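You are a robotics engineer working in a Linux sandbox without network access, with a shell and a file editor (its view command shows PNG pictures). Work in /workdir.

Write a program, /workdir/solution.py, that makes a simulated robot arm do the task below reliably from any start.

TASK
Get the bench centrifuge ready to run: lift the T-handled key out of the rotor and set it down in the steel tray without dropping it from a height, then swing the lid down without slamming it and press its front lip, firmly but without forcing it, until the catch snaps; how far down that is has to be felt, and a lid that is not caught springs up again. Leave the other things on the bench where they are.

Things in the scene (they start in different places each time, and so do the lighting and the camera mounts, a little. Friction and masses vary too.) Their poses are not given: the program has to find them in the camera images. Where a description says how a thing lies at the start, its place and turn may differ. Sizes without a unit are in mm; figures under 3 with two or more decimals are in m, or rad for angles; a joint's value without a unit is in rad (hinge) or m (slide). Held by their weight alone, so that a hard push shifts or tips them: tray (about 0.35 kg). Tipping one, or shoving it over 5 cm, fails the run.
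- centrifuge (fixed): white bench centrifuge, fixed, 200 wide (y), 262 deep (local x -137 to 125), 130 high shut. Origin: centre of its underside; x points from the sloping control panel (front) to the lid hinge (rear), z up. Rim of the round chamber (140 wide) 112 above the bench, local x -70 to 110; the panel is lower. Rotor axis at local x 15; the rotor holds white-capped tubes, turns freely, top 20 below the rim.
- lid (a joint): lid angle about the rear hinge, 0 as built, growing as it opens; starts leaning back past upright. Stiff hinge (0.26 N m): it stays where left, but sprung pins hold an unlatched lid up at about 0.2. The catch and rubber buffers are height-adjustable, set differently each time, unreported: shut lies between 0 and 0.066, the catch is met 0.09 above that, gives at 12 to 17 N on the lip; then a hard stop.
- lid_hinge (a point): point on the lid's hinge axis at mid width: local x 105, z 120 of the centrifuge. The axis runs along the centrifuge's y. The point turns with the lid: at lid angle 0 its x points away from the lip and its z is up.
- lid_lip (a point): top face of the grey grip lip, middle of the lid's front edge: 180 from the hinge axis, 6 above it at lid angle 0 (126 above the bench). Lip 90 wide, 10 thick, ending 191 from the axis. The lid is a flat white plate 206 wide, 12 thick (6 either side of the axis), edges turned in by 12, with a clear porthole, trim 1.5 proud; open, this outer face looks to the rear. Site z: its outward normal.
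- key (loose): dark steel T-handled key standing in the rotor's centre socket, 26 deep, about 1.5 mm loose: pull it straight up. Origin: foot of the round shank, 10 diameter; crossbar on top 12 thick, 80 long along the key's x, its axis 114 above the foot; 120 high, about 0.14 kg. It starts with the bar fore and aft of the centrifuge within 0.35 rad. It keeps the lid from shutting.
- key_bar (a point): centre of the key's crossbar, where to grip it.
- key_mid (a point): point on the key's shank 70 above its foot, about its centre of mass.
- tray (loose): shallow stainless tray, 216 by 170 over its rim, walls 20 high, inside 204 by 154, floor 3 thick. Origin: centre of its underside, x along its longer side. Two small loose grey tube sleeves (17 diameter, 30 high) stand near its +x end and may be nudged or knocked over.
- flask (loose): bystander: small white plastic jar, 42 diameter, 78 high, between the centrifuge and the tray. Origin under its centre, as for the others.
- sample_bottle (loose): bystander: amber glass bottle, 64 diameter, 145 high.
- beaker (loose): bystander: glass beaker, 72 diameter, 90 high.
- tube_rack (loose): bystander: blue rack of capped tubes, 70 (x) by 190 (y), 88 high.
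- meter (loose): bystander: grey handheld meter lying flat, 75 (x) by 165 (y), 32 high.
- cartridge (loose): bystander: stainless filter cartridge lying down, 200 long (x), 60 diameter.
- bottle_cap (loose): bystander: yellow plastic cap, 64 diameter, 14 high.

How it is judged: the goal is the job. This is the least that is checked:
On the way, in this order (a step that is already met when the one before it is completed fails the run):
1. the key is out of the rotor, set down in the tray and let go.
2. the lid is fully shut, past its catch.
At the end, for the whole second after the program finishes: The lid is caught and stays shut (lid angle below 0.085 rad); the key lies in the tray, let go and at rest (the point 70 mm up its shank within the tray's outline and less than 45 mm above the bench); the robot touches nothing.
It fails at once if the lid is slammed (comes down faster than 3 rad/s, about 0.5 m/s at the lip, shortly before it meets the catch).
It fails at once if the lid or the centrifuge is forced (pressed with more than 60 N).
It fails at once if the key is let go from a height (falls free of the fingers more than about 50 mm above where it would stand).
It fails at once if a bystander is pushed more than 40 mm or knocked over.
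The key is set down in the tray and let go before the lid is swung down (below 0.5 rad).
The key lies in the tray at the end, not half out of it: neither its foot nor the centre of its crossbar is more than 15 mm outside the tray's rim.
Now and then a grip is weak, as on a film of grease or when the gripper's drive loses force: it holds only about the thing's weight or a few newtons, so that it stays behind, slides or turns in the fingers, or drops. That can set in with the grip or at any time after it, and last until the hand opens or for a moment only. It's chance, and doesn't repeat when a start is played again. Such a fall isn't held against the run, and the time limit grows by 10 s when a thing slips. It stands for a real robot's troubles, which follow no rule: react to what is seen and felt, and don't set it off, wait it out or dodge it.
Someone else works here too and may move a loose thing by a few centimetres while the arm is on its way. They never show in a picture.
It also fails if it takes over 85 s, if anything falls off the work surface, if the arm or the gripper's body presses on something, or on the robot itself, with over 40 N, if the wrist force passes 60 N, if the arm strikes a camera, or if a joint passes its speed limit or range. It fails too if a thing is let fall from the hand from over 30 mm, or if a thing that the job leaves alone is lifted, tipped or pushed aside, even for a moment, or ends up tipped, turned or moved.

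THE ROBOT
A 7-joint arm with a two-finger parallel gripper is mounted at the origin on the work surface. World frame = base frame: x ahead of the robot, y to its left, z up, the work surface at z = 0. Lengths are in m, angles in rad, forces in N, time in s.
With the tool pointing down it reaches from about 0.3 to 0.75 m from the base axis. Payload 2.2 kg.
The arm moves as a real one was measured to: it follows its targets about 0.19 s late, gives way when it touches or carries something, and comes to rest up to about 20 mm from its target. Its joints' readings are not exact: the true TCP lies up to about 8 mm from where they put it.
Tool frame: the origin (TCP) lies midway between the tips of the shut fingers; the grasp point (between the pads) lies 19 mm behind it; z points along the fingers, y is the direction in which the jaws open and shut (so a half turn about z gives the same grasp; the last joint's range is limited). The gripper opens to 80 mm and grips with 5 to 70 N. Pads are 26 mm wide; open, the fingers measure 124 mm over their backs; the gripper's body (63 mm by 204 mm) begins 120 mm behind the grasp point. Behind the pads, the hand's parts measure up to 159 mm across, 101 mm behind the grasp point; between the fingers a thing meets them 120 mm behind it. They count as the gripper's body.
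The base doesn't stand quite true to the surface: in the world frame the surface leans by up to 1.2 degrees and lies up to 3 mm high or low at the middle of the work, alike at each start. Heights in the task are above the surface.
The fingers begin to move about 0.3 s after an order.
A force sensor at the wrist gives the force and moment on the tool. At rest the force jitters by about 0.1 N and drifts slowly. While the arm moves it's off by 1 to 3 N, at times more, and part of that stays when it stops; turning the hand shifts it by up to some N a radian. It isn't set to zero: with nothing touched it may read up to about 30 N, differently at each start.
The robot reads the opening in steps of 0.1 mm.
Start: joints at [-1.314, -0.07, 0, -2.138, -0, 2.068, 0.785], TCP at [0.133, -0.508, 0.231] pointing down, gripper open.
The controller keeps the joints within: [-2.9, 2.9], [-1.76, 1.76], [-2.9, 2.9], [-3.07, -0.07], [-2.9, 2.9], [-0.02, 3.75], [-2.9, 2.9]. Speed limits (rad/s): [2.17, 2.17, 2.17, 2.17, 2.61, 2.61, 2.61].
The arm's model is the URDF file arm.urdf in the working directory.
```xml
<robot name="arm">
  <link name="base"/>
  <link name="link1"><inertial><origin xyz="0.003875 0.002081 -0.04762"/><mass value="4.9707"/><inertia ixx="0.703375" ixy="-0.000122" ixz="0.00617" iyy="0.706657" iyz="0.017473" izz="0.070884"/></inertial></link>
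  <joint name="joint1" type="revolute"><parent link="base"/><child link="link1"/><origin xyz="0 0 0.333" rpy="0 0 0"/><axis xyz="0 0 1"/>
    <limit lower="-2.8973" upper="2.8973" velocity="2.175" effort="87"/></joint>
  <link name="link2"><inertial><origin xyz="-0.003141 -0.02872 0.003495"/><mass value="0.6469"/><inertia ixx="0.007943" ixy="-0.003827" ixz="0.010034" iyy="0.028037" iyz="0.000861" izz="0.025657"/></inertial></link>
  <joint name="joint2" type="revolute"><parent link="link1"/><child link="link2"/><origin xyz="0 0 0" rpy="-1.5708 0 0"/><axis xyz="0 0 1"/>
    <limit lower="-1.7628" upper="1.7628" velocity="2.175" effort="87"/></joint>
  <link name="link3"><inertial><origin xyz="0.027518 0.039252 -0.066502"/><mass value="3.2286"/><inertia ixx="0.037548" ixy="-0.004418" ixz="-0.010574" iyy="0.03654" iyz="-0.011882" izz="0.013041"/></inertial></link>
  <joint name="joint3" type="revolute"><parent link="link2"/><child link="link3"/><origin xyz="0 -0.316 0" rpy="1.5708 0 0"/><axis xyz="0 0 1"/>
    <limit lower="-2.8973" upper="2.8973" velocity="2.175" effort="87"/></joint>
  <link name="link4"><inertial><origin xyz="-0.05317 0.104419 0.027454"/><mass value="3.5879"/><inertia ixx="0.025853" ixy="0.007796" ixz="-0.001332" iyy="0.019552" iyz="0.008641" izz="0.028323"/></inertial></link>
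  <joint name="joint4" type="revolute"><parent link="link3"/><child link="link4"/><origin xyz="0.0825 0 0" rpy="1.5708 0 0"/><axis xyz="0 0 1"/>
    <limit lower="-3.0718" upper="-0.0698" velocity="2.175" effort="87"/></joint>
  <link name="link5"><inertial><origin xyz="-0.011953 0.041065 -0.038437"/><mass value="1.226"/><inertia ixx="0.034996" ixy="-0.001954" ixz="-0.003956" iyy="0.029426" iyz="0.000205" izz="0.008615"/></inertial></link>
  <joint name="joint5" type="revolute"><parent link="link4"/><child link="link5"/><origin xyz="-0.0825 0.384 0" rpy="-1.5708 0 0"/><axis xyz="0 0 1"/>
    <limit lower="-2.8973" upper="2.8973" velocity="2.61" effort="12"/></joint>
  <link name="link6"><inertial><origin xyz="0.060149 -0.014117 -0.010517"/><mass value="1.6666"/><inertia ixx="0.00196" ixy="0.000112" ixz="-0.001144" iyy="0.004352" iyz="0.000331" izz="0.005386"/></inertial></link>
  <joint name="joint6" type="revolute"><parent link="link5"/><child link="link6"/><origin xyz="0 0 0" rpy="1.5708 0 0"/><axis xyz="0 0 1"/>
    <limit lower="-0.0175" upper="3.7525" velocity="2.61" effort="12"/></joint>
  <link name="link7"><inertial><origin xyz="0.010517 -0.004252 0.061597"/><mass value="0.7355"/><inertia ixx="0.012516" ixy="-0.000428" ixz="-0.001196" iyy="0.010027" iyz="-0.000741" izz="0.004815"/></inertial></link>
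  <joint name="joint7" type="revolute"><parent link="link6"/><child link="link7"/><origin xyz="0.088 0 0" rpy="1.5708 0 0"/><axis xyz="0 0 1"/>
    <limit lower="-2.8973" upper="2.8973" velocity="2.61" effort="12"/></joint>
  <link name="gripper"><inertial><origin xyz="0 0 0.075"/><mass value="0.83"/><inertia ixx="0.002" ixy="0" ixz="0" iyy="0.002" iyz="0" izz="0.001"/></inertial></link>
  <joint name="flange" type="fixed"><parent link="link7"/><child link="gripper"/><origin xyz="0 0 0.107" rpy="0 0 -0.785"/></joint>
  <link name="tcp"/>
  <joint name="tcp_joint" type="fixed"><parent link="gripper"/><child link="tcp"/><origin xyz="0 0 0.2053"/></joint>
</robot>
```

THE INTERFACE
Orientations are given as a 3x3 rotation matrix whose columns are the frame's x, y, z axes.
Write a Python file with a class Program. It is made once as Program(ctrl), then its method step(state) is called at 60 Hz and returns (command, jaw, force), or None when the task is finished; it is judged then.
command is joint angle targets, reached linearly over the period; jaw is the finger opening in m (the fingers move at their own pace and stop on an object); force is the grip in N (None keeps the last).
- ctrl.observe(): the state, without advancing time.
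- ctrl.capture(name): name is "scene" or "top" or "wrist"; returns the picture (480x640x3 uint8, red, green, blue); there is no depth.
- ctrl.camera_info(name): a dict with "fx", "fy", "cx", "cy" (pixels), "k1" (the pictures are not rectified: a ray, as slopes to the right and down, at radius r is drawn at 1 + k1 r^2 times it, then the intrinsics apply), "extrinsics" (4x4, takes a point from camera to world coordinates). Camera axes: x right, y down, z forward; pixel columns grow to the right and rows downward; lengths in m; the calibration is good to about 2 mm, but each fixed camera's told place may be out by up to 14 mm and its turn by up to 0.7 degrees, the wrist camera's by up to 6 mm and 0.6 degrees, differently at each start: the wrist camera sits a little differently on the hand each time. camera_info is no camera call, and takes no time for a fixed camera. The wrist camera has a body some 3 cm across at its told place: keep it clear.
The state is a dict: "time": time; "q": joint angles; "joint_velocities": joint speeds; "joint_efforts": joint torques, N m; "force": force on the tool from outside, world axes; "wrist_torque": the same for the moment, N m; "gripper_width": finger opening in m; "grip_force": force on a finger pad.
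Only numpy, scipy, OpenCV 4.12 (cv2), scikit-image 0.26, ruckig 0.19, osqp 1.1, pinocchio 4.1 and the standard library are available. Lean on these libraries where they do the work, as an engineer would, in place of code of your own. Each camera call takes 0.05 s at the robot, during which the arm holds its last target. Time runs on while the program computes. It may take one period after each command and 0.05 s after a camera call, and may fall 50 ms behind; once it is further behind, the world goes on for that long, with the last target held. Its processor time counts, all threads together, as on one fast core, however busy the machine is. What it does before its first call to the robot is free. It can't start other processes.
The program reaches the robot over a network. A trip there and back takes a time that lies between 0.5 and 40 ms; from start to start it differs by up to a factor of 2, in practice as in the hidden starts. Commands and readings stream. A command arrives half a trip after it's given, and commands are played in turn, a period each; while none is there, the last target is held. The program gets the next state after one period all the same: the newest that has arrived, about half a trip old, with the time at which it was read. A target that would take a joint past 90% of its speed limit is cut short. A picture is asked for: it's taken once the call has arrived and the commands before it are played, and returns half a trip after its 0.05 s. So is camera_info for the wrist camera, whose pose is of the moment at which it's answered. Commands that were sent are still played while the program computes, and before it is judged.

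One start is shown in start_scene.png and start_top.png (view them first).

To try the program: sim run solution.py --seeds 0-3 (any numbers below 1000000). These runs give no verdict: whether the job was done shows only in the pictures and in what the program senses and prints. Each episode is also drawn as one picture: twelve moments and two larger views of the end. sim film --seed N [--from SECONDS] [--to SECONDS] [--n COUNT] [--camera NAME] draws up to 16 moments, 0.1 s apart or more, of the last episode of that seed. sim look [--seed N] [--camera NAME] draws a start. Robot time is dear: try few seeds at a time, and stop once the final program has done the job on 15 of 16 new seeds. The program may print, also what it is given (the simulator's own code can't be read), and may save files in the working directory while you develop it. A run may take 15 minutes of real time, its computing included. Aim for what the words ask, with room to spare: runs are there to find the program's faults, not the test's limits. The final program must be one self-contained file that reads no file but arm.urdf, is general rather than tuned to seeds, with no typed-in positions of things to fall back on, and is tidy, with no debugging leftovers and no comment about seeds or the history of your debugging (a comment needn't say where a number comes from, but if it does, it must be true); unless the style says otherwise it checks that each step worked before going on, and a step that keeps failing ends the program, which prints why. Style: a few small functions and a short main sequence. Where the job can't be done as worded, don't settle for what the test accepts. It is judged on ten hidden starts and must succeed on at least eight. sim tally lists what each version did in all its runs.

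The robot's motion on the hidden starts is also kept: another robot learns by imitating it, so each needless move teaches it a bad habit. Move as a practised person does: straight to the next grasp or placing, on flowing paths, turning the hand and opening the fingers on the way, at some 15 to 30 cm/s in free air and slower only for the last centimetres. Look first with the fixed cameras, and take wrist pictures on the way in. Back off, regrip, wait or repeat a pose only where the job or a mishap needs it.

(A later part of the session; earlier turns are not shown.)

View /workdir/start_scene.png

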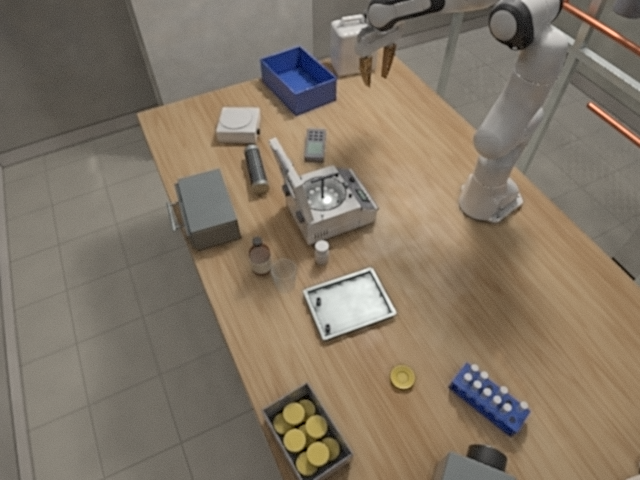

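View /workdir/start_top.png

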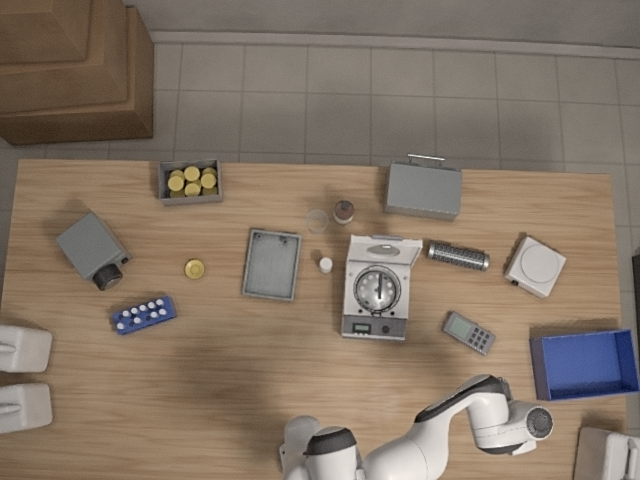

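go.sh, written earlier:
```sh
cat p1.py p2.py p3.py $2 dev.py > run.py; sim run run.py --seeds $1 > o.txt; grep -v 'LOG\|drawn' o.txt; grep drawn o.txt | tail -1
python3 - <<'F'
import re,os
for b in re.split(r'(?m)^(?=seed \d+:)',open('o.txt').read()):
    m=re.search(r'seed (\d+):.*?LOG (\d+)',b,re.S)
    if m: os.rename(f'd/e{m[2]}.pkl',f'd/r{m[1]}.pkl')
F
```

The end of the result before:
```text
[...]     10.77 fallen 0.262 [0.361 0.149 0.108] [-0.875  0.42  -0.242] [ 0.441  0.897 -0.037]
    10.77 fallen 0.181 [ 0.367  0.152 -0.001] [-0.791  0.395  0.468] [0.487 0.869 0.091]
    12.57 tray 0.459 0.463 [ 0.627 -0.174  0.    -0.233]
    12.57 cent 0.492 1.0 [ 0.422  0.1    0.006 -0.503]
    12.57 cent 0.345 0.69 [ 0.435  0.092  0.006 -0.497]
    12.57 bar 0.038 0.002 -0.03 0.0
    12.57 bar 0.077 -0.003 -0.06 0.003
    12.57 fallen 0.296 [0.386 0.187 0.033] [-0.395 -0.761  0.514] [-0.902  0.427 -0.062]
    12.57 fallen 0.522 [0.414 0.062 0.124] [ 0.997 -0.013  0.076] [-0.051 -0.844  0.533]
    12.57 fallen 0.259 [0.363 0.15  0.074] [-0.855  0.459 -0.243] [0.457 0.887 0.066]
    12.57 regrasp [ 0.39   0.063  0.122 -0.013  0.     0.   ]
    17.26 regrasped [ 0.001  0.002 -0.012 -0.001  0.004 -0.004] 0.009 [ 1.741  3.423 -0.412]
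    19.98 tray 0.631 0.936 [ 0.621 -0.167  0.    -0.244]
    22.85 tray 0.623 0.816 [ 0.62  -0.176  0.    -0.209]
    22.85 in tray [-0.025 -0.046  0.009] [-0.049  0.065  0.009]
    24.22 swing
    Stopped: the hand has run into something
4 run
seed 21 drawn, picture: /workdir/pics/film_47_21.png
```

```bash
cd /workdir; python3 sh.py 21 15.5 26 8
```

View /workdir/m.png

View /workdir/pics/film_47_21.png

```text
15.59 [390.  63. 134.] [389.8  62.5 142.5] [-0.1  0.  -0.1] w34.0 g0.0
15.72 [390.  63. 131.] [390.   62.4 139. ] [0.8 0.2 0.6] w34.0 g0.0
15.86 [390.  63. 127.] [390.   62.3 135.1] [0.2 0.2 0.5] w34.0 g0.0
15.99 [390.  63. 123.] [390.   62.3 131.1] [-0.5  0.3 -0.4] w34.0 g0.0
16.12 [390.  63. 119.] [390.   62.4 127.1] [-0.  -0.1 -0.2] w34.0 g0.0
16.26 [390.  63. 115.] [390.1  62.4 123.1] [-0.   0.3 -0.6] w34.0 g0.0
16.39 [390.  63. 111.] [390.2  62.4 119.2] [ 0.1 -0.1 -0.3] w34.0 g0.0
16.52 [390.  63. 107.] [390.2  62.4 115.2] [-0.4 -0.3 -0.3] w34.0 g0.0
16.66 [390.  63. 106.] [390.3  62.4 111.3] [-0.6 -0.1  0.4] w34.0 g0.5
16.79 [390.  63. 106.] [390.7  62.4 109.9] [-1.7 -0.2  4.3] w34.0 g2.1
16.93 [390.  63. 106.] [390.7  62.4 109.9] [-1.7 -0.1  4.4] w34.0 g2.1
17.06 [390.  63. 106.] [390.9  61.7 109.9] [-0.4 -1.1  2.6] w27.9 g0.8
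17.19 [390.  63. 106.] [391.   62.4 109.9] [ 1.5  4.1 -0.2] w15.0 g2.8
17.32 [390.  63. 107.] [391.8  64.2 110. ] [ 2.1  0.9 -1.3] w8.4 g39.9
17.46 [390.  63. 116.] [391.8  64.2 110. ] [ 1.9  0.3 -0.9] w8.4 g39.9
17.59 [390.  63. 138.] [392.   64.3 110.4] [ 1.6  0.4 -2.3] w8.4 g40.0
17.73 [390.  63. 164.] [391.1  64.1 115.7] [ 0.8 -0.3 -2.7] w8.4 g40.0
17.86 [390.  63. 190.] [387.9  63.7 132.2] [-1.  -0.3 -2.2] w8.4 g40.0
17.99 [387.  57. 206.] [387.5  63.6 158. ] [ 0.2 -0.8 -1.4] w8.4 g40.0
18.12 [383.  37. 209.] [387.2  61.  185. ] [ 0.1  0.2 -0. ] w8.4 g40.0
18.26 [379.   4. 203.] [384.7  51.5 203.2] [-0.5  1.8  0.4] w8.4 g40.0
18.39 [375. -32. 197.] [381.4  30.4 209. ] [-0.9  1.7 -0.6] w8.4 g40.0
18.52 [373. -64. 192.] [378.8  -1.5 206.2] [-0.1  1.6  0.9] w8.4 g40.0
18.66 [381. -83. 189.] [375.4 -37.  199.5] [-2.2  0.8  0.5] w8.4 g40.0
18.79 [ 404. -100.  187.] [374.5 -66.4 193.2] [-0.5 -1.1 -2.2] w8.4 g40.0
18.93 [ 432. -117.  184.] [384.2 -86.6 189.7] [-1.  -0.5 -2.3] w8.4 g40.0
19.06 [ 460. -134.  182.] [ 405.3 -102.1  188.1] [ 0.3 -0.2  0. ] w8.4 g40.0
19.19 [ 488. -151.  179.] [ 431.6 -116.9  186.2] [-2.1  1.5  0.2] w8.5 g40.3
19.32 [ 516. -168.  176.] [ 450.9 -129.5  180.6] [-7.2  1.8  0.6] w9.0 g40.8
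19.46 [ 544. -184.  174.] [ 479.  -147.9  176.6] [-3.1 -0.4 -0.8] w7.8 g39.3
19.59 [ 568. -197.  166.] [ 518.3 -170.2  176.1] [-0.6  0.9 -0.2] w7.2 g39.3
19.73 [ 578. -200.  147.] [ 552.4 -188.4  172.5] [ 1.8 -0.9  1.2] w7.2 g39.3
19.86 [ 578. -201.  125.] [ 574.4 -199.7  160.3] [ 2.6 -1.1  0.1] w7.2 g39.3
20.05 [ 578. -203.  102.] [ 584.8 -204.1  131.2] [-0.3  0.3  0. ] w7.2 g39.3
20.18 [ 578. -203.   83.] [ 585.6 -204.8  112.5] [-1.6  0.8 -1.1] w7.2 g39.3
20.32 [ 577. -203.   75.] [ 585.4 -205.5   96.4] [-1.5  0.3 -0.1] w7.2 g39.3
20.45 [ 576. -203.   66.] [ 583.  -205.3   82.2] [-2.1  0.6 -1.2] w7.2 g39.3
20.58 [ 575. -204.   53.] [ 580.3 -204.8   72.3] [-1.4  0.3 -1.1] w7.2 g39.3
20.72 [ 574. -204.   40.] [ 578.1 -204.4   62.8] [-2.2  0.4 -1. ] w7.2 g39.3
20.85 [ 573. -204.   27.] [ 576.5 -204.2   51.8] [-1.8  1.2 -0.6] w7.2 g39.3
20.98 [ 573. -204.   23.] [ 575.1 -204.1   39.4] [ 0.4 -0.2  0.4] w7.2 g39.3
21.12 [ 573. -204.   24.] [ 575.  -203.4   31.6] [0.1 1.  3.2] w7.2 g39.8
21.25 [ 573. -204.   20.] [ 575.  -203.4   30.6] [0.  0.7 4.2] w7.2 g39.7
21.38 [ 573. -204.   17.] [ 574.9 -203.3   30.3] [-0.4  0.8  4.6] w7.2 g39.8
21.52 [ 573. -204.   17.] [ 574.8 -203.4   28.5] [-0.7  1.   4.7] w7.3 g39.8
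21.65 [ 573. -204.   17.] [ 574.2 -203.7   25.6] [-0.3  0.1  1.6] w15.0 g0.1
21.78 [ 573. -204.   17.] [ 572.6 -203.2   21.7] [-0.2  0.8  1. ] w28.0 g0.0
21.92 [ 573. -204.   22.] [ 572.3 -202.7   20.6] [0.4 2.  4.7] w41.2 g3.3
22.05 [ 573. -204.   40.] [ 574.  -202.8   23.8] [0.4 1.9 3.5] w54.5 g1.3
22.18 [ 573. -204.   68.] [ 575.5 -203.8   27.6] [-0.5 -0.4  0.7] w59.7 g0.0
22.32 [ 573. -204.   97.] [ 575.5 -204.7   39.2] [ 0.4  0.3 -0.6] w60.0 g0.0
22.45 [ 577. -200.  123.] [ 574.1 -205.    62.1] [0.6 0.  0.1] w60.0 g0.0
22.58 [ 586. -193.  149.] [ 574.1 -204.1   92.1] [ 0.2 -0.4  1.3] w60.0 g0.0
22.72 [ 596. -186.  176.] [ 578.5 -202.1  122.7] [ 1.1 -1.2 -0.3] w60.0 g0.0
22.85 [ 606. -179.  203.] [ 584.4 -196.3  151.3] [-0.6 -1.   1. ] w60.0 g0.0
23.03 [ 612. -173.  223.] [ 595.1 -182.9  186.2] [-0.7  0.2  1.1] w60.0 g0.0
23.17 [ 605. -166.  234.] [ 602.8 -176.2  207. ] [ 0.2 -0.1  2.5] w60.0 g0.0
23.30 [ 585. -159.  245.] [ 606.2 -168.7  224.1] [-0.   0.8  1.5] w53.8 g0.0
23.43 [ 558. -152.  256.] [ 599.9 -162.2  236.5] [1.8 0.9 0.5] w41.0 g0.0
23.57 [ 530. -145.  266.] [ 582.  -157.4  247.1] [1.  0.1 1.9] w27.7 g0.0
23.70 [ 508. -134.  273.] [ 556.9 -152.4  258.3] [-0.9 -0.4  0.2] w14.3 g0.0
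23.83 [ 498. -109.  275.] [ 529.6 -145.1  268.7] [-0.1 -0.3  0.3] w2.1 g0.0
23.97 [502. -74. 277.] [ 508.  -130.2  274.9] [ 0.1 -2.3  0.7] w0.5 g0.0
24.10 [520. -38. 280.] [ 498.3 -104.2  277.4] [-1.2 -1.3  0.4] w0.5 g0.0
24.23 [543.  -5. 282.] [503.2 -70.6 278.9] [ 0.6  0.1 -0.2] w0.5 g0.0
24.37 [561.  16. 284.] [507.7 -59.3 279.7] [ -9.6 -15.    1.7] w0.4 g10.1
24.50 [566.  23. 286.] [509.4 -59.3 279.7] [-17.5 -22.7   2.7] w0.4 g14.6
24.63 [559.  16. 296.] [510.1 -58.8 279.9] [-23.7 -30.6   3.8] w0.4 g18.2
```

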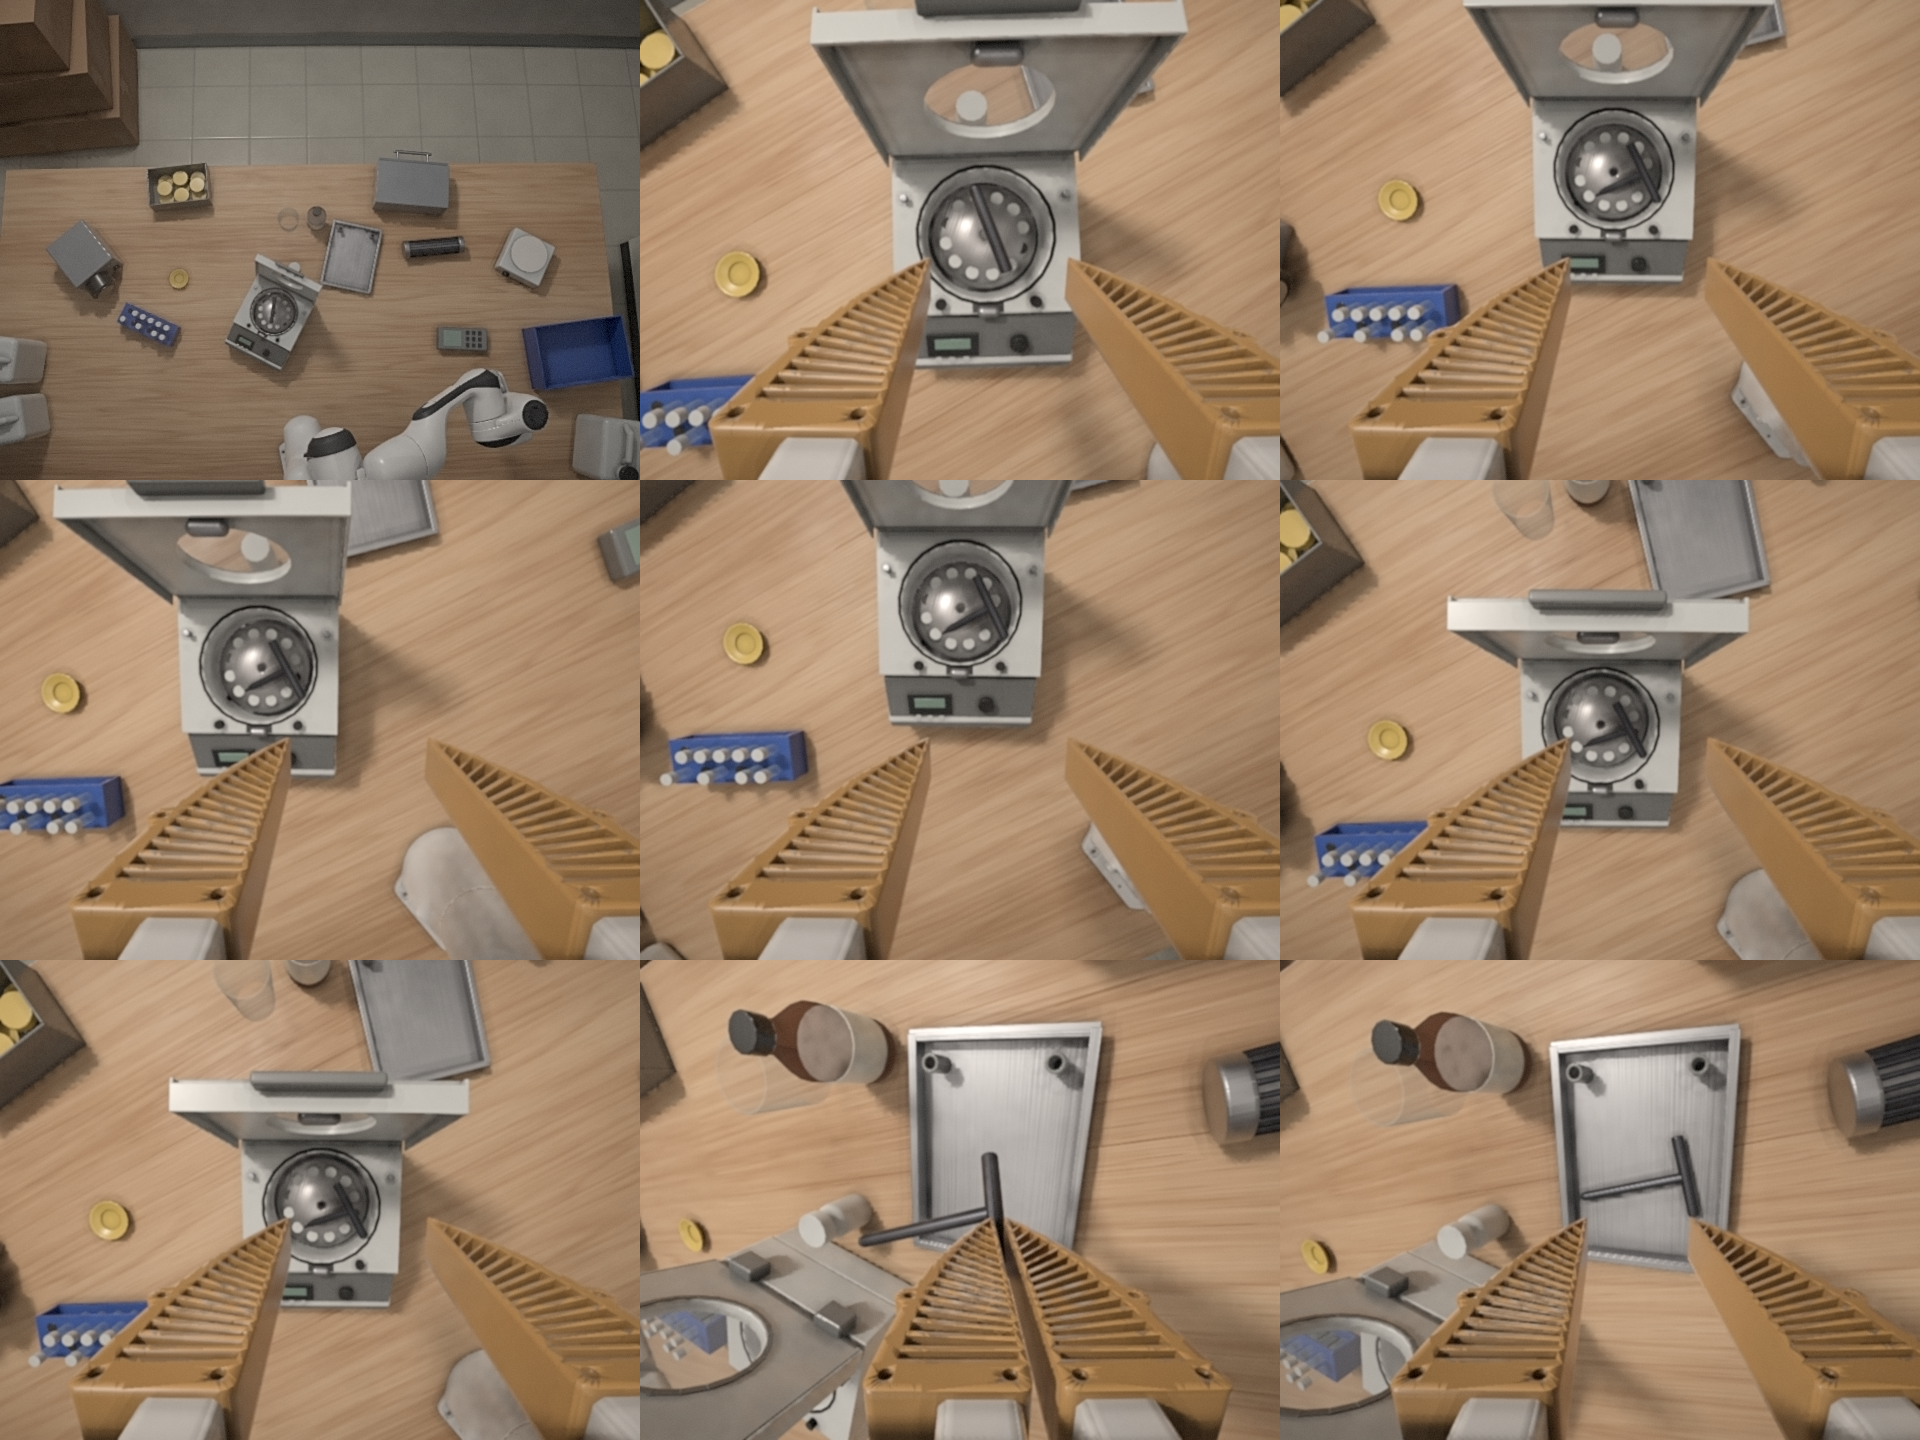

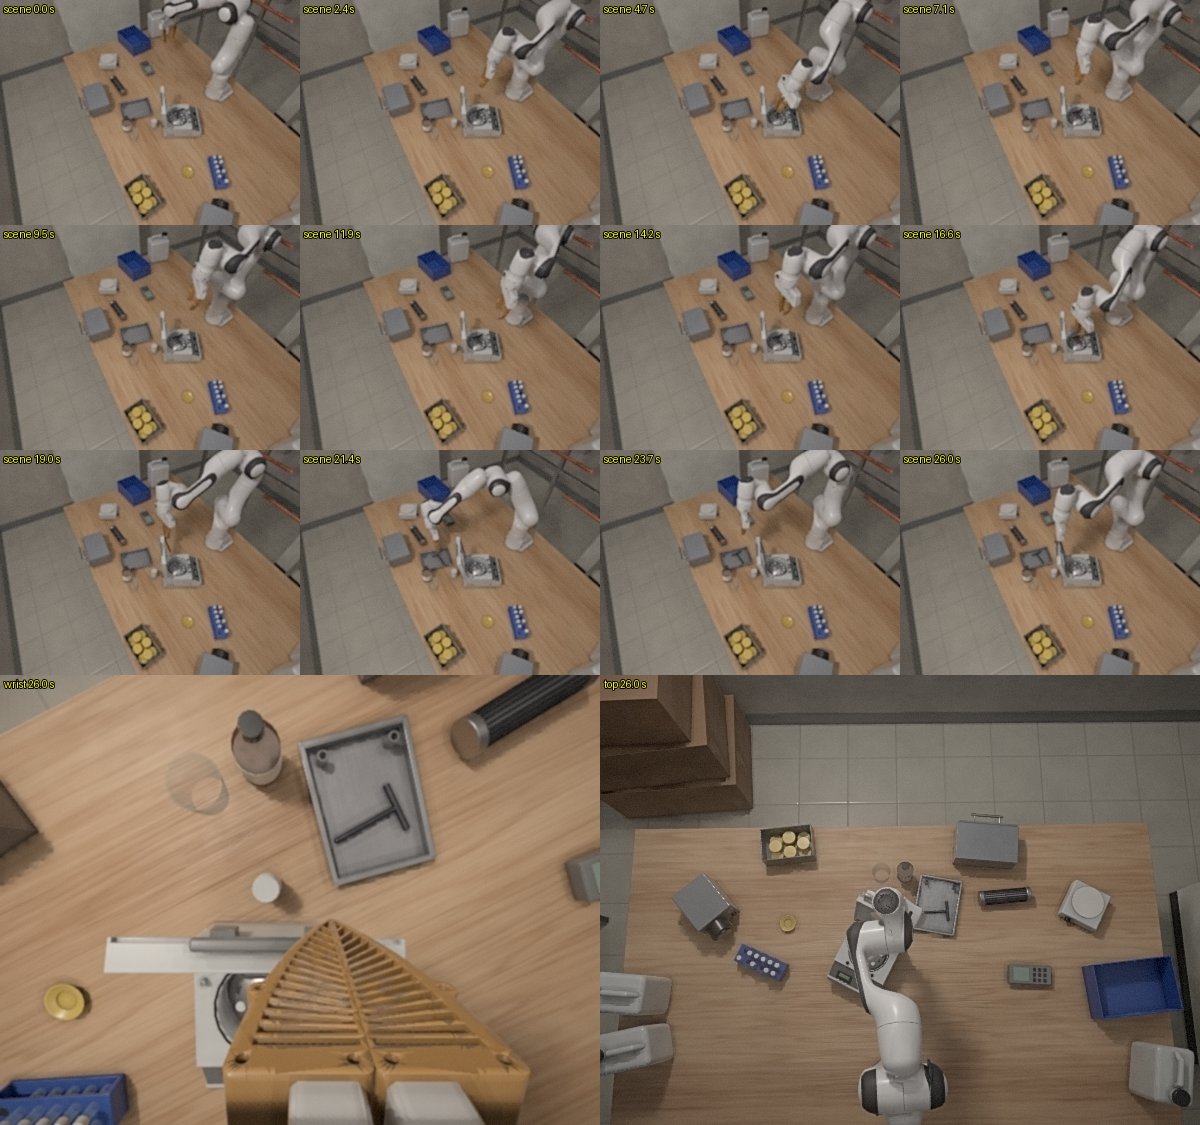

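```bash
cd /workdir; cp d/r21.pkl d/chamber.pkl; python3 - <<'E'
from ed import ed
ed('p1.py','def find_flat_key(view, centre, span):','def find_flat_key(view, centre, span, length=SHANK):',
'best dark T lying level within `span` of `centre`.','best dark, level T with a stem of `length`, near `centre`.',
'[np.roll(shank, way * k, 0) for k in (14, 31, 48)]','[np.roll(shank, round(way * k * length / step), 0)\n                                for k in (0.26, 0.55, 0.84)]',
'def find_fallen_key(views, near):','def find_fallen_key(views, near, centrifuge):',
'''    best = (0.4, None)
    for _, guess in sorted(guesses, key=lambda guess: -guess[0])[:3]:
''','''    guesses = [key for _, key in sorted(guesses, key=lambda guess: -guess[0])[:3]]
    for view, slant in product(views, (0.5, 0.9)):  # leaning in the chamber, foot down
        centre = to_world(centrifuge, (ROTOR_X, 0, 0.135))
        _, key = find_flat_key(view, centre, 0.13, SHANK * np.cos(slant))
        lift = Rotation.from_rotvec(slant * np.cross(key.rotation[:, 2], [0, 0, 1]))
        guesses.append(pin.SE3(lift.as_matrix() @ key.rotation, key.translation))
    best = (0.4, None)
    for guess in guesses:
''',
'''    return angles[score.argmax()]


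def lowered''','''    return angles[score.argmax()], score.max()


def lowered''','Angle of the open lid seen from above: its grey lip interrupts its white front edge.','Angle of the open lid from above, by its grey lip in its white edge; and their contrast.')
s=open('p3.py').read()
a=s.index('def way_round_lid');b=s.index('def laying_arc')
s=s[:a]+'''def passes_lid(centrifuge, start, goal, margin):
    """Whether the straight way comes within `margin` of the open lid, seen from above."""
    line = to_local(centrifuge, np.linspace(start[:3], goal[:3], 40))
    return (abs(line[:, :2] - [0.12, 0]) < np.array([0.02, LID_HALF]) + margin).all(axis=1).any()


def way_round_lid(centrifuge, start, goal):
    """Route from above the rotor that goes round the side of the open lid if need be."""
    if not passes_lid(centrifuge, start, goal, 0.05):
        return [goal]
    side = np.sign(to_local(centrifuge, goal[:3])[1])
    beside = to_world(centrifuge, (0.055, side * (LID_HALF + 0.085), start[2]))
    return [np.r_[beside, (start[3:] + goal[3:]) / 2], goal]


'''+s[b:]
open('p3.py','w').write(s)
ed('p3.py','self.lid_angle = open_lid_angle(view, self.centrifuge)','self.lid_angle, _ = open_lid_angle(view, self.centrifuge)',
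'def carry_to_tray(self, landing):','def carry_to_tray(self, route, landing):','Carry the key over and','Carry the key along and',
'''        above = raised(landing(), 0.16)
        route = way_round_lid(self.centrifuge, arm.target, above) + [above]
''','',
'''        yield from self.carry_to_tray(lambda: laying_arc(self.tray, self.centrifuge)[0])
''','''        above = raised(laying_arc(self.tray, self.centrifuge)[0], 0.16)
        yield from self.carry_to_tray(way_round_lid(self.centrifuge, arm.target, above),
                                      lambda: laying_arc(self.tray, self.centrifuge)[0])
''',
'''        yield from arm.move(np.r_[grasp[:2], 0.21, grasp[3:]], 0.2, 0.03, self.check_hold)
        yield from self.carry_to_tray(lambda:''','''        route = np.array([grasp, flat_placing(self.tray, key, tool)])
        route[:, 2] = OVER_LID + 0.06 if passes_lid(self.centrifuge, *route, SHANK + 0.01) else 0.22
        yield from arm.move(route[0], 0.2, 0.03, self.check_hold)
        yield from self.carry_to_tray(route[1:], lambda:''',
'''        arm.jaw = 0.06
''','''        arm.jaw = 0.034
''','''        yield from arm.wait(1.5, lambda: arm.width > 0.025)

''','''        yield from arm.wait(1.5, lambda: arm.width > 0.025)
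        self.resight_lid()

    def resight_lid(self):
        """Measure the lid again if the top camera can see it: a falling key may have moved it."""
        view = self.arm.look("top")
        centrifuge = find_centrifuge(view)
        if centrifuge is not None:
            angle, contrast = open_lid_angle(view, centrifuge)
            if contrast > 0.6:
                self.lid_angle = max(self.lid_angle, angle)

''',
'''        clear = np.r_[to_world(self.tray''','''        arm.jaw = 0.08
        clear = np.r_[to_world(self.tray''',
'''        side = np.sign(to_local(centrifuge, arm.target[:3])[1])
        yield from arm.move(on_lid(centrifuge, self.lid_angle, 0.17 * side, 0.04), blend=0.05)
        yield from arm.move(on_lid(centrifuge, self.lid_angle, 0, 0.03), blend=0.05)
        arm.tare()
        DBG('swing')
''','''        x, y, _ = to_local(centrifuge, arm.target[:3])
        route = [on_lid(centrifuge, self.lid_angle, 0, 0.03)]
        if x < lid_point(self.lid_angle, LIP_END)[0] + 0.08:
            route.insert(0, on_lid(centrifuge, self.lid_angle, 0.17 * np.sign(y), 0.04))
''',
'''        if (yield from arm.follow(arc, 0.17, 0.03, lambda: np.linalg.norm(arm.force) > 22)):
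''','''
        def blocked():
            return np.linalg.norm(arm.force) > 20

        arm.tare()
        if ((yield from arm.follow(route, 0.28, 0.05, blocked))
                or (yield from arm.follow(arc, 0.17, 0.03, blocked))):
''')
E
cat > t2.py <<'E'
import builtins,time; builtins.DBG=lambda *a:a[0]=='fallen' and print(*[np.round(x,3) if not isinstance(x,str) else x for x in a])
from u import *; from p1 import *
log,pics=pickle.load(open('d/chamber.pkl','rb'));V=[]
for p in pics[2:6]:
    v=View(*p[1:3]);v.hide_fingers(pin.SE3(fk(p[3]['q'])),.08);V.append(v)
for i in range(3): find_fallen_key(V[i:i+2],np.array([.42,.05]),np.array([.421,.1,.004,-.5]));print()
E
python3 t2.py; bash go.sh 30-37
```

```text
fallen 0.284 [0.368 0.192 0.106] [-0.826  0.553  0.11 ] [ 0.357  0.663 -0.659]
fallen 0.226 [0.382 0.189 0.09 ] [-0.689  0.65  -0.321] [0.448 0.73  0.516]
fallen 0.379 [ 0.469 -0.168  0.116] [ 0.98  -0.13   0.153] [-0.019 -0.82  -0.572]
fallen 0.134 [0.329 0.084 0.13 ] [-0.401 -0.904 -0.148] [-0.399  0.027  0.916]
fallen 0.592 [0.413 0.062 0.121] [0.996 0.012 0.089] [-0.069 -0.529  0.846]
fallen 0.296 [ 0.453 -0.033  0.15 ] [ 0.848 -0.356  0.392] [-0.526 -0.65   0.548]
fallen 0.592 [0.413 0.062 0.122] [0.996 0.009 0.09 ] [-0.071 -0.542  0.837]

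fallen 0.365 [ 0.459 -0.15   0.156] [ 0.988 -0.115  0.1  ] [-0.046 -0.853 -0.52 ]
fallen 0.174 [0.38  0.184 0.095] [-0.359 -0.912  0.198] [-0.852  0.407  0.329]
fallen 0.184 [0.365 0.153 0.015] [-0.861  0.405  0.307] [0.455 0.884 0.109]
fallen 0.308 [ 0.453 -0.036  0.146] [ 0.803 -0.399  0.442] [-0.514 -0.839  0.178]
fallen 0.615 [0.414 0.062 0.117] [0.991 0.005 0.135] [-0.107 -0.589  0.801]
fallen 0.303 [0.36  0.15  0.113] [-0.894  0.446 -0.046] [0.208 0.505 0.838]
fallen 0.614 [0.413 0.062 0.119] [0.991 0.001 0.133] [-0.107 -0.586  0.803]

fallen 0.528 [0.414 0.062 0.121] [ 0.994 -0.002  0.111] [-0.061 -0.844  0.532]
fallen 0.18 [ 0.643 -0.075  0.043] [ 0.823 -0.105  0.558] [-0.103 -0.994 -0.035]
fallen 0.186 [ 0.647 -0.114 -0.038] [ 0.964 -0.259 -0.062] [-0.23  -0.926  0.3  ]
fallen 0.217 [0.359 0.149 0.142] [-0.88   0.472 -0.056] [0.138 0.367 0.92 ]
fallen 0.549 [0.414 0.063 0.126] [0.998 0.    0.065] [-0.045 -0.713  0.7  ]
fallen 0.283 [0.529 0.098 0.132] [ 0.539  0.812 -0.223] [ 0.841 -0.505  0.194]
fallen 0.549 [0.414 0.063 0.126] [ 0.998 -0.011  0.055] [-0.047 -0.712  0.701]

seed 30: ran (18.9 s, 0.05 s of it while the program computed)
  peaks (forces smoothed over 0.04 s; joint_speed as a share of its limit): {'wrist_N': 21.98, 'joint_speed': 0.42}
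  printed:
    3.17 cent 0.406 0.912 [ 0.548  0.133 -0.    -0.094]
    3.17 bar 0.252 0.035 0.27 0.001
    4.79 grasp [ 0.003 -0.    -0.001  0.005 -0.003  0.002] 0.009 [-0.259 -0.432 -0.269]
    7.34 tray 0.721 0.938 [ 0.545 -0.227  0.    -0.248]
    8.12 arc
    9.57 open [ 0.05  -1.126  1.851] [-0.002 -0.002 -0.001  0.011  0.002 -0.003]
    11.40 tray 0.617 0.723 [ 0.545 -0.226  0.003 -0.245]
    11.40 flat 0.985 [ 0.563 -0.23   0.012] [ 0.773 -0.634  0.   ]
    11.40 in tray [0.018 0.    0.009] [-0.085  0.049  0.009]
    15.07 press
    16.38 pressed 0.145 [-0.076 -0.002  0.13 ] [-6.408 -0.849 17.67 ]
    17.54 shut 0.701 0.04
    Done: the key lies in the tray and the lid is caught.
seed 31: ran (18.42 s, 0.05 s of it while the program computed)
  peaks (forces smoothed over 0.04 s; joint_speed as a share of its limit): {'wrist_N': 21.55, 'joint_speed': 0.47}
  printed:
    2.15 cent 0.31 0.961 [ 0.513 -0.261  0.004  0.105]
    2.15 bar 0.3 0.023 0.12 0.002
    3.64 grasp [-0.    -0.002 -0.002  0.002 -0.     0.004] 0.009 [-0.122  0.635  1.107]
    6.58 tray 0.671 0.583 [ 0.534  0.19   0.    -0.206]
    7.36 arc
    8.79 open [0.031 0.18  6.189] [-0.002  0.005 -0.    -0.013  0.01   0.005]
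    10.62 tray 0.645 0.549 [ 0.532  0.19   0.    -0.202]
    10.62 flat 1.0 [0.556 0.183 0.009] [0.981 0.195 0.   ]
    10.62 in tray [ 0.025 -0.003  0.009] [-0.08  -0.047  0.009]
    14.55 press
    15.88 pressed 0.144 [-0.076  0.002  0.128] [-4.009  2.291 19.732]
    17.07 shut 0.874 0.04
    Done: the key lies in the tray and the lid is caught.
seed 32: ran (18.31 s, 0.05 s of it while the program computed)
  peaks (forces smoothed over 0.04 s; joint_speed as a share of its limit): {'wrist_N': 22.08, 'joint_speed': 0.42}
  printed:
    2.47 cent 0.355 0.964 [ 0.478 -0.1    0.005 -0.181]
    2.47 bar 0.276 0.014 0.06 0.001
    4.04 grasp [ 0.002 -0.001 -0.001  0.001 -0.003  0.003] 0.009 [ 0.306 -0.178  0.402]
    6.66 tray 0.708 0.828 [0.489 0.263 0.    0.084]
    7.43 arc
    8.90 open [0.621 0.223 2.481] [-0.001  0.002 -0.001 -0.01   0.001 -0.003]
    10.73 tray 0.615 0.98 [0.488 0.265 0.005 0.08 ]
    10.73 flat 0.998 [0.511 0.272 0.014] [0.882 0.471 0.   ]
    10.73 in tray [0.024 0.006 0.009] [-0.081 -0.04   0.009]
    14.55 press
    15.80 pressed 0.146 [-0.077 -0.     0.13 ] [-6.226  2.413 18.99 ]
    16.95 shut 0.788 0.06
    Done: the key lies in the tray and the lid is caught.
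seed 33: ran (18.14 s, 0.06 s of it while the program computed)
  peaks (forces smoothed over 0.04 s; joint_speed as a share of its limit): {'wrist_N': 23.39, 'joint_speed': 0.42}
  printed:
    2.52 cent 0.381 1.0 [ 0.547 -0.091  0.003  0.234]
    2.52 bar 0.3 0.024 -0.3 0.001
    4.22 grasp [ 0.002 -0.002 -0.001 -0.004  0.002  0.002] 0.009 [0.02  0.137 0.358]
    6.50 tray 0.66 0.789 [ 0.518  0.172  0.    -0.001]
    7.27 arc
    8.73 open [2.020e-01 2.000e-03 2.876e+00] [-0.001  0.002 -0.001 -0.008  0.    -0.003]
    10.57 tray 0.653 0.824 [0.517 0.174 0.    0.002]
    10.57 flat 1.0 [0.546 0.178 0.009] [0.924 0.383 0.   ]
    10.57 in tray [0.029 0.003 0.009] [-0.076 -0.04   0.009]
    14.14 press
    15.59 pressed 0.139 [-0.077  0.003  0.123] [-6.568  0.121 22.03 ]
    16.79 shut 0.618 -0.0
    Done: the key lies in the tray and the lid is caught.
seed 34: ran (19.1 s, 0.07 s of it while the program computed)
  peaks (forces smoothed over 0.04 s; joint_speed as a share of its limit): {'wrist_N': 21.94, 'joint_speed': 0.49}
  printed:
    3.25 cent 0.388 1.0 [ 0.519  0.165  0.001 -0.329]
    3.25 bar 0.29 0.027 0.15 0.002
    4.78 grasp [ 0.001  0.001 -0.001  0.006  0.001  0.004] 0.009 [0.124 0.979 0.707]
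    7.29 tray 0.707 0.809 [ 0.405 -0.151  0.     0.232]
    8.06 arc
    9.49 open [-0.058 -1.434  7.267] [-0.003 -0.004 -0.001  0.011 -0.006  0.005]
    11.32 tray 0.532 0.562 [ 0.406 -0.149  0.     0.233]
    11.32 flat 0.836 [ 0.419 -0.148  0.009] [ 0.981 -0.195  0.   ]
    11.32 in tray [ 0.013 -0.001  0.009] [-0.091  0.046  0.009]
    15.20 press
    16.57 pressed 0.141 [-0.076 -0.003  0.125] [-5.353 -0.64  19.736]
    17.75 shut 0.951 0.02
    Done: the key lies in the tray and the lid is caught.
seed 35: ran (17.93 s, 0.06 s of it while the program computed)
  peaks (forces smoothed over 0.04 s; joint_speed as a share of its limit): {'wrist_N': 22.52, 'joint_speed': 0.42}
  printed:
    1.73 cent 0.36 1.0 [ 0.43  -0.33  -0.002 -0.111]
    1.73 bar 0.3 0.019 0.33 0.001
    3.43 grasp [-0.002 -0.002 -0.002  0.004  0.001  0.004] 0.009 [ 0.157 -0.37   0.769]
    6.30 tray 0.729 0.672 [0.629 0.081 0.    0.243]
    7.11 arc
    8.57 open [-0.43   1.829  5.454] [-0.002  0.    -0.001 -0.007 -0.004  0.001]
    10.41 tray 0.676 0.827 [0.628 0.082 0.    0.238]
    10.41 flat 1.0 [0.672 0.087 0.009] [0.924 0.383 0.   ]
    10.41 in tray [ 0.043 -0.005  0.009] [-0.069 -0.023  0.009]
    14.11 press
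    15.41 pressed 0.147 [-0.073  0.001  0.13 ] [-4.719  3.591 19.174]
    16.57 shut 0.29 0.03
    Done: the key lies in the tray and the lid is caught.
seed 36: ran (18.79 s, 0.07 s of it while the program computed)
  peaks (forces smoothed over 0.04 s; joint_speed as a share of its limit): {'wrist_N': 23.21, 'joint_speed': 0.64}
  printed:
    3.05 cent 0.382 1.0 [ 0.497  0.099  0.    -0.563]
    3.05 bar 0.3 0.025 0.09 0.001
    4.62 grasp [ 0.001  0.001 -0.001  0.006 -0.002  0.003] 0.009 [-0.13  -0.055  0.319]
    7.24 tray 0.753 0.96 [ 0.484 -0.272  0.     0.218]
    8.02 arc
    9.48 open [0.132 0.41  4.144] [-0.003 -0.005 -0.002  0.012 -0.009  0.007]
    11.32 tray 0.662 0.708 [ 0.484 -0.272  0.     0.22 ]
    11.32 flat 0.915 [ 0.493 -0.267  0.009] [ 0.981 -0.195  0.   ]
    11.32 in tray [0.01  0.002 0.009] [-0.095  0.048  0.009]
    14.98 press
    16.27 pressed 0.145 [-0.075 -0.002  0.129] [-6.498 -1.122 19.679]
    17.43 shut 0.96 0.02
    Done: the key lies in the tray and the lid is caught.
seed 37: ran (17.11 s, 0.05 s of it while the program computed)
  peaks (forces smoothed over 0.04 s; joint_speed as a share of its limit): {'wrist_N': 22.53, 'joint_speed': 0.68}
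  printed:
    2.27 cent 0.352 1.0 [ 0.441 -0.111 -0.003  0.493]
    2.27 bar 0.27 0.032 -0.21 0.002
    3.86 grasp [-0.    -0.001 -0.001 -0.006 -0.     0.004] 0.009 [ 0.972 -1.591  0.191]
    6.47 tray 0.709 0.738 [ 0.564  0.133  0.002 -0.275]
    7.27 arc
    8.73 open [ 0.607 -0.366  2.149] [-0.001  0.004 -0.001 -0.011  0.01   0.004]
    10.57 tray 0.715 1.0 [ 0.563  0.135  0.002 -0.282]
    10.57 flat 0.982 [0.598 0.129 0.011] [0.995 0.098 0.   ]
    10.57 in tray [0.035 0.003 0.009] [-0.071 -0.039  0.009]
    13.47 press
    14.62 pressed 0.151 [-0.072  0.002  0.134] [-6.002  0.498 18.799]
    15.75 shut 0.932 0.05
    Done: the key lies in the tray and the lid is caught.
8 run
seed 37 drawn, picture: /workdir/pics/film_55_37.png
```

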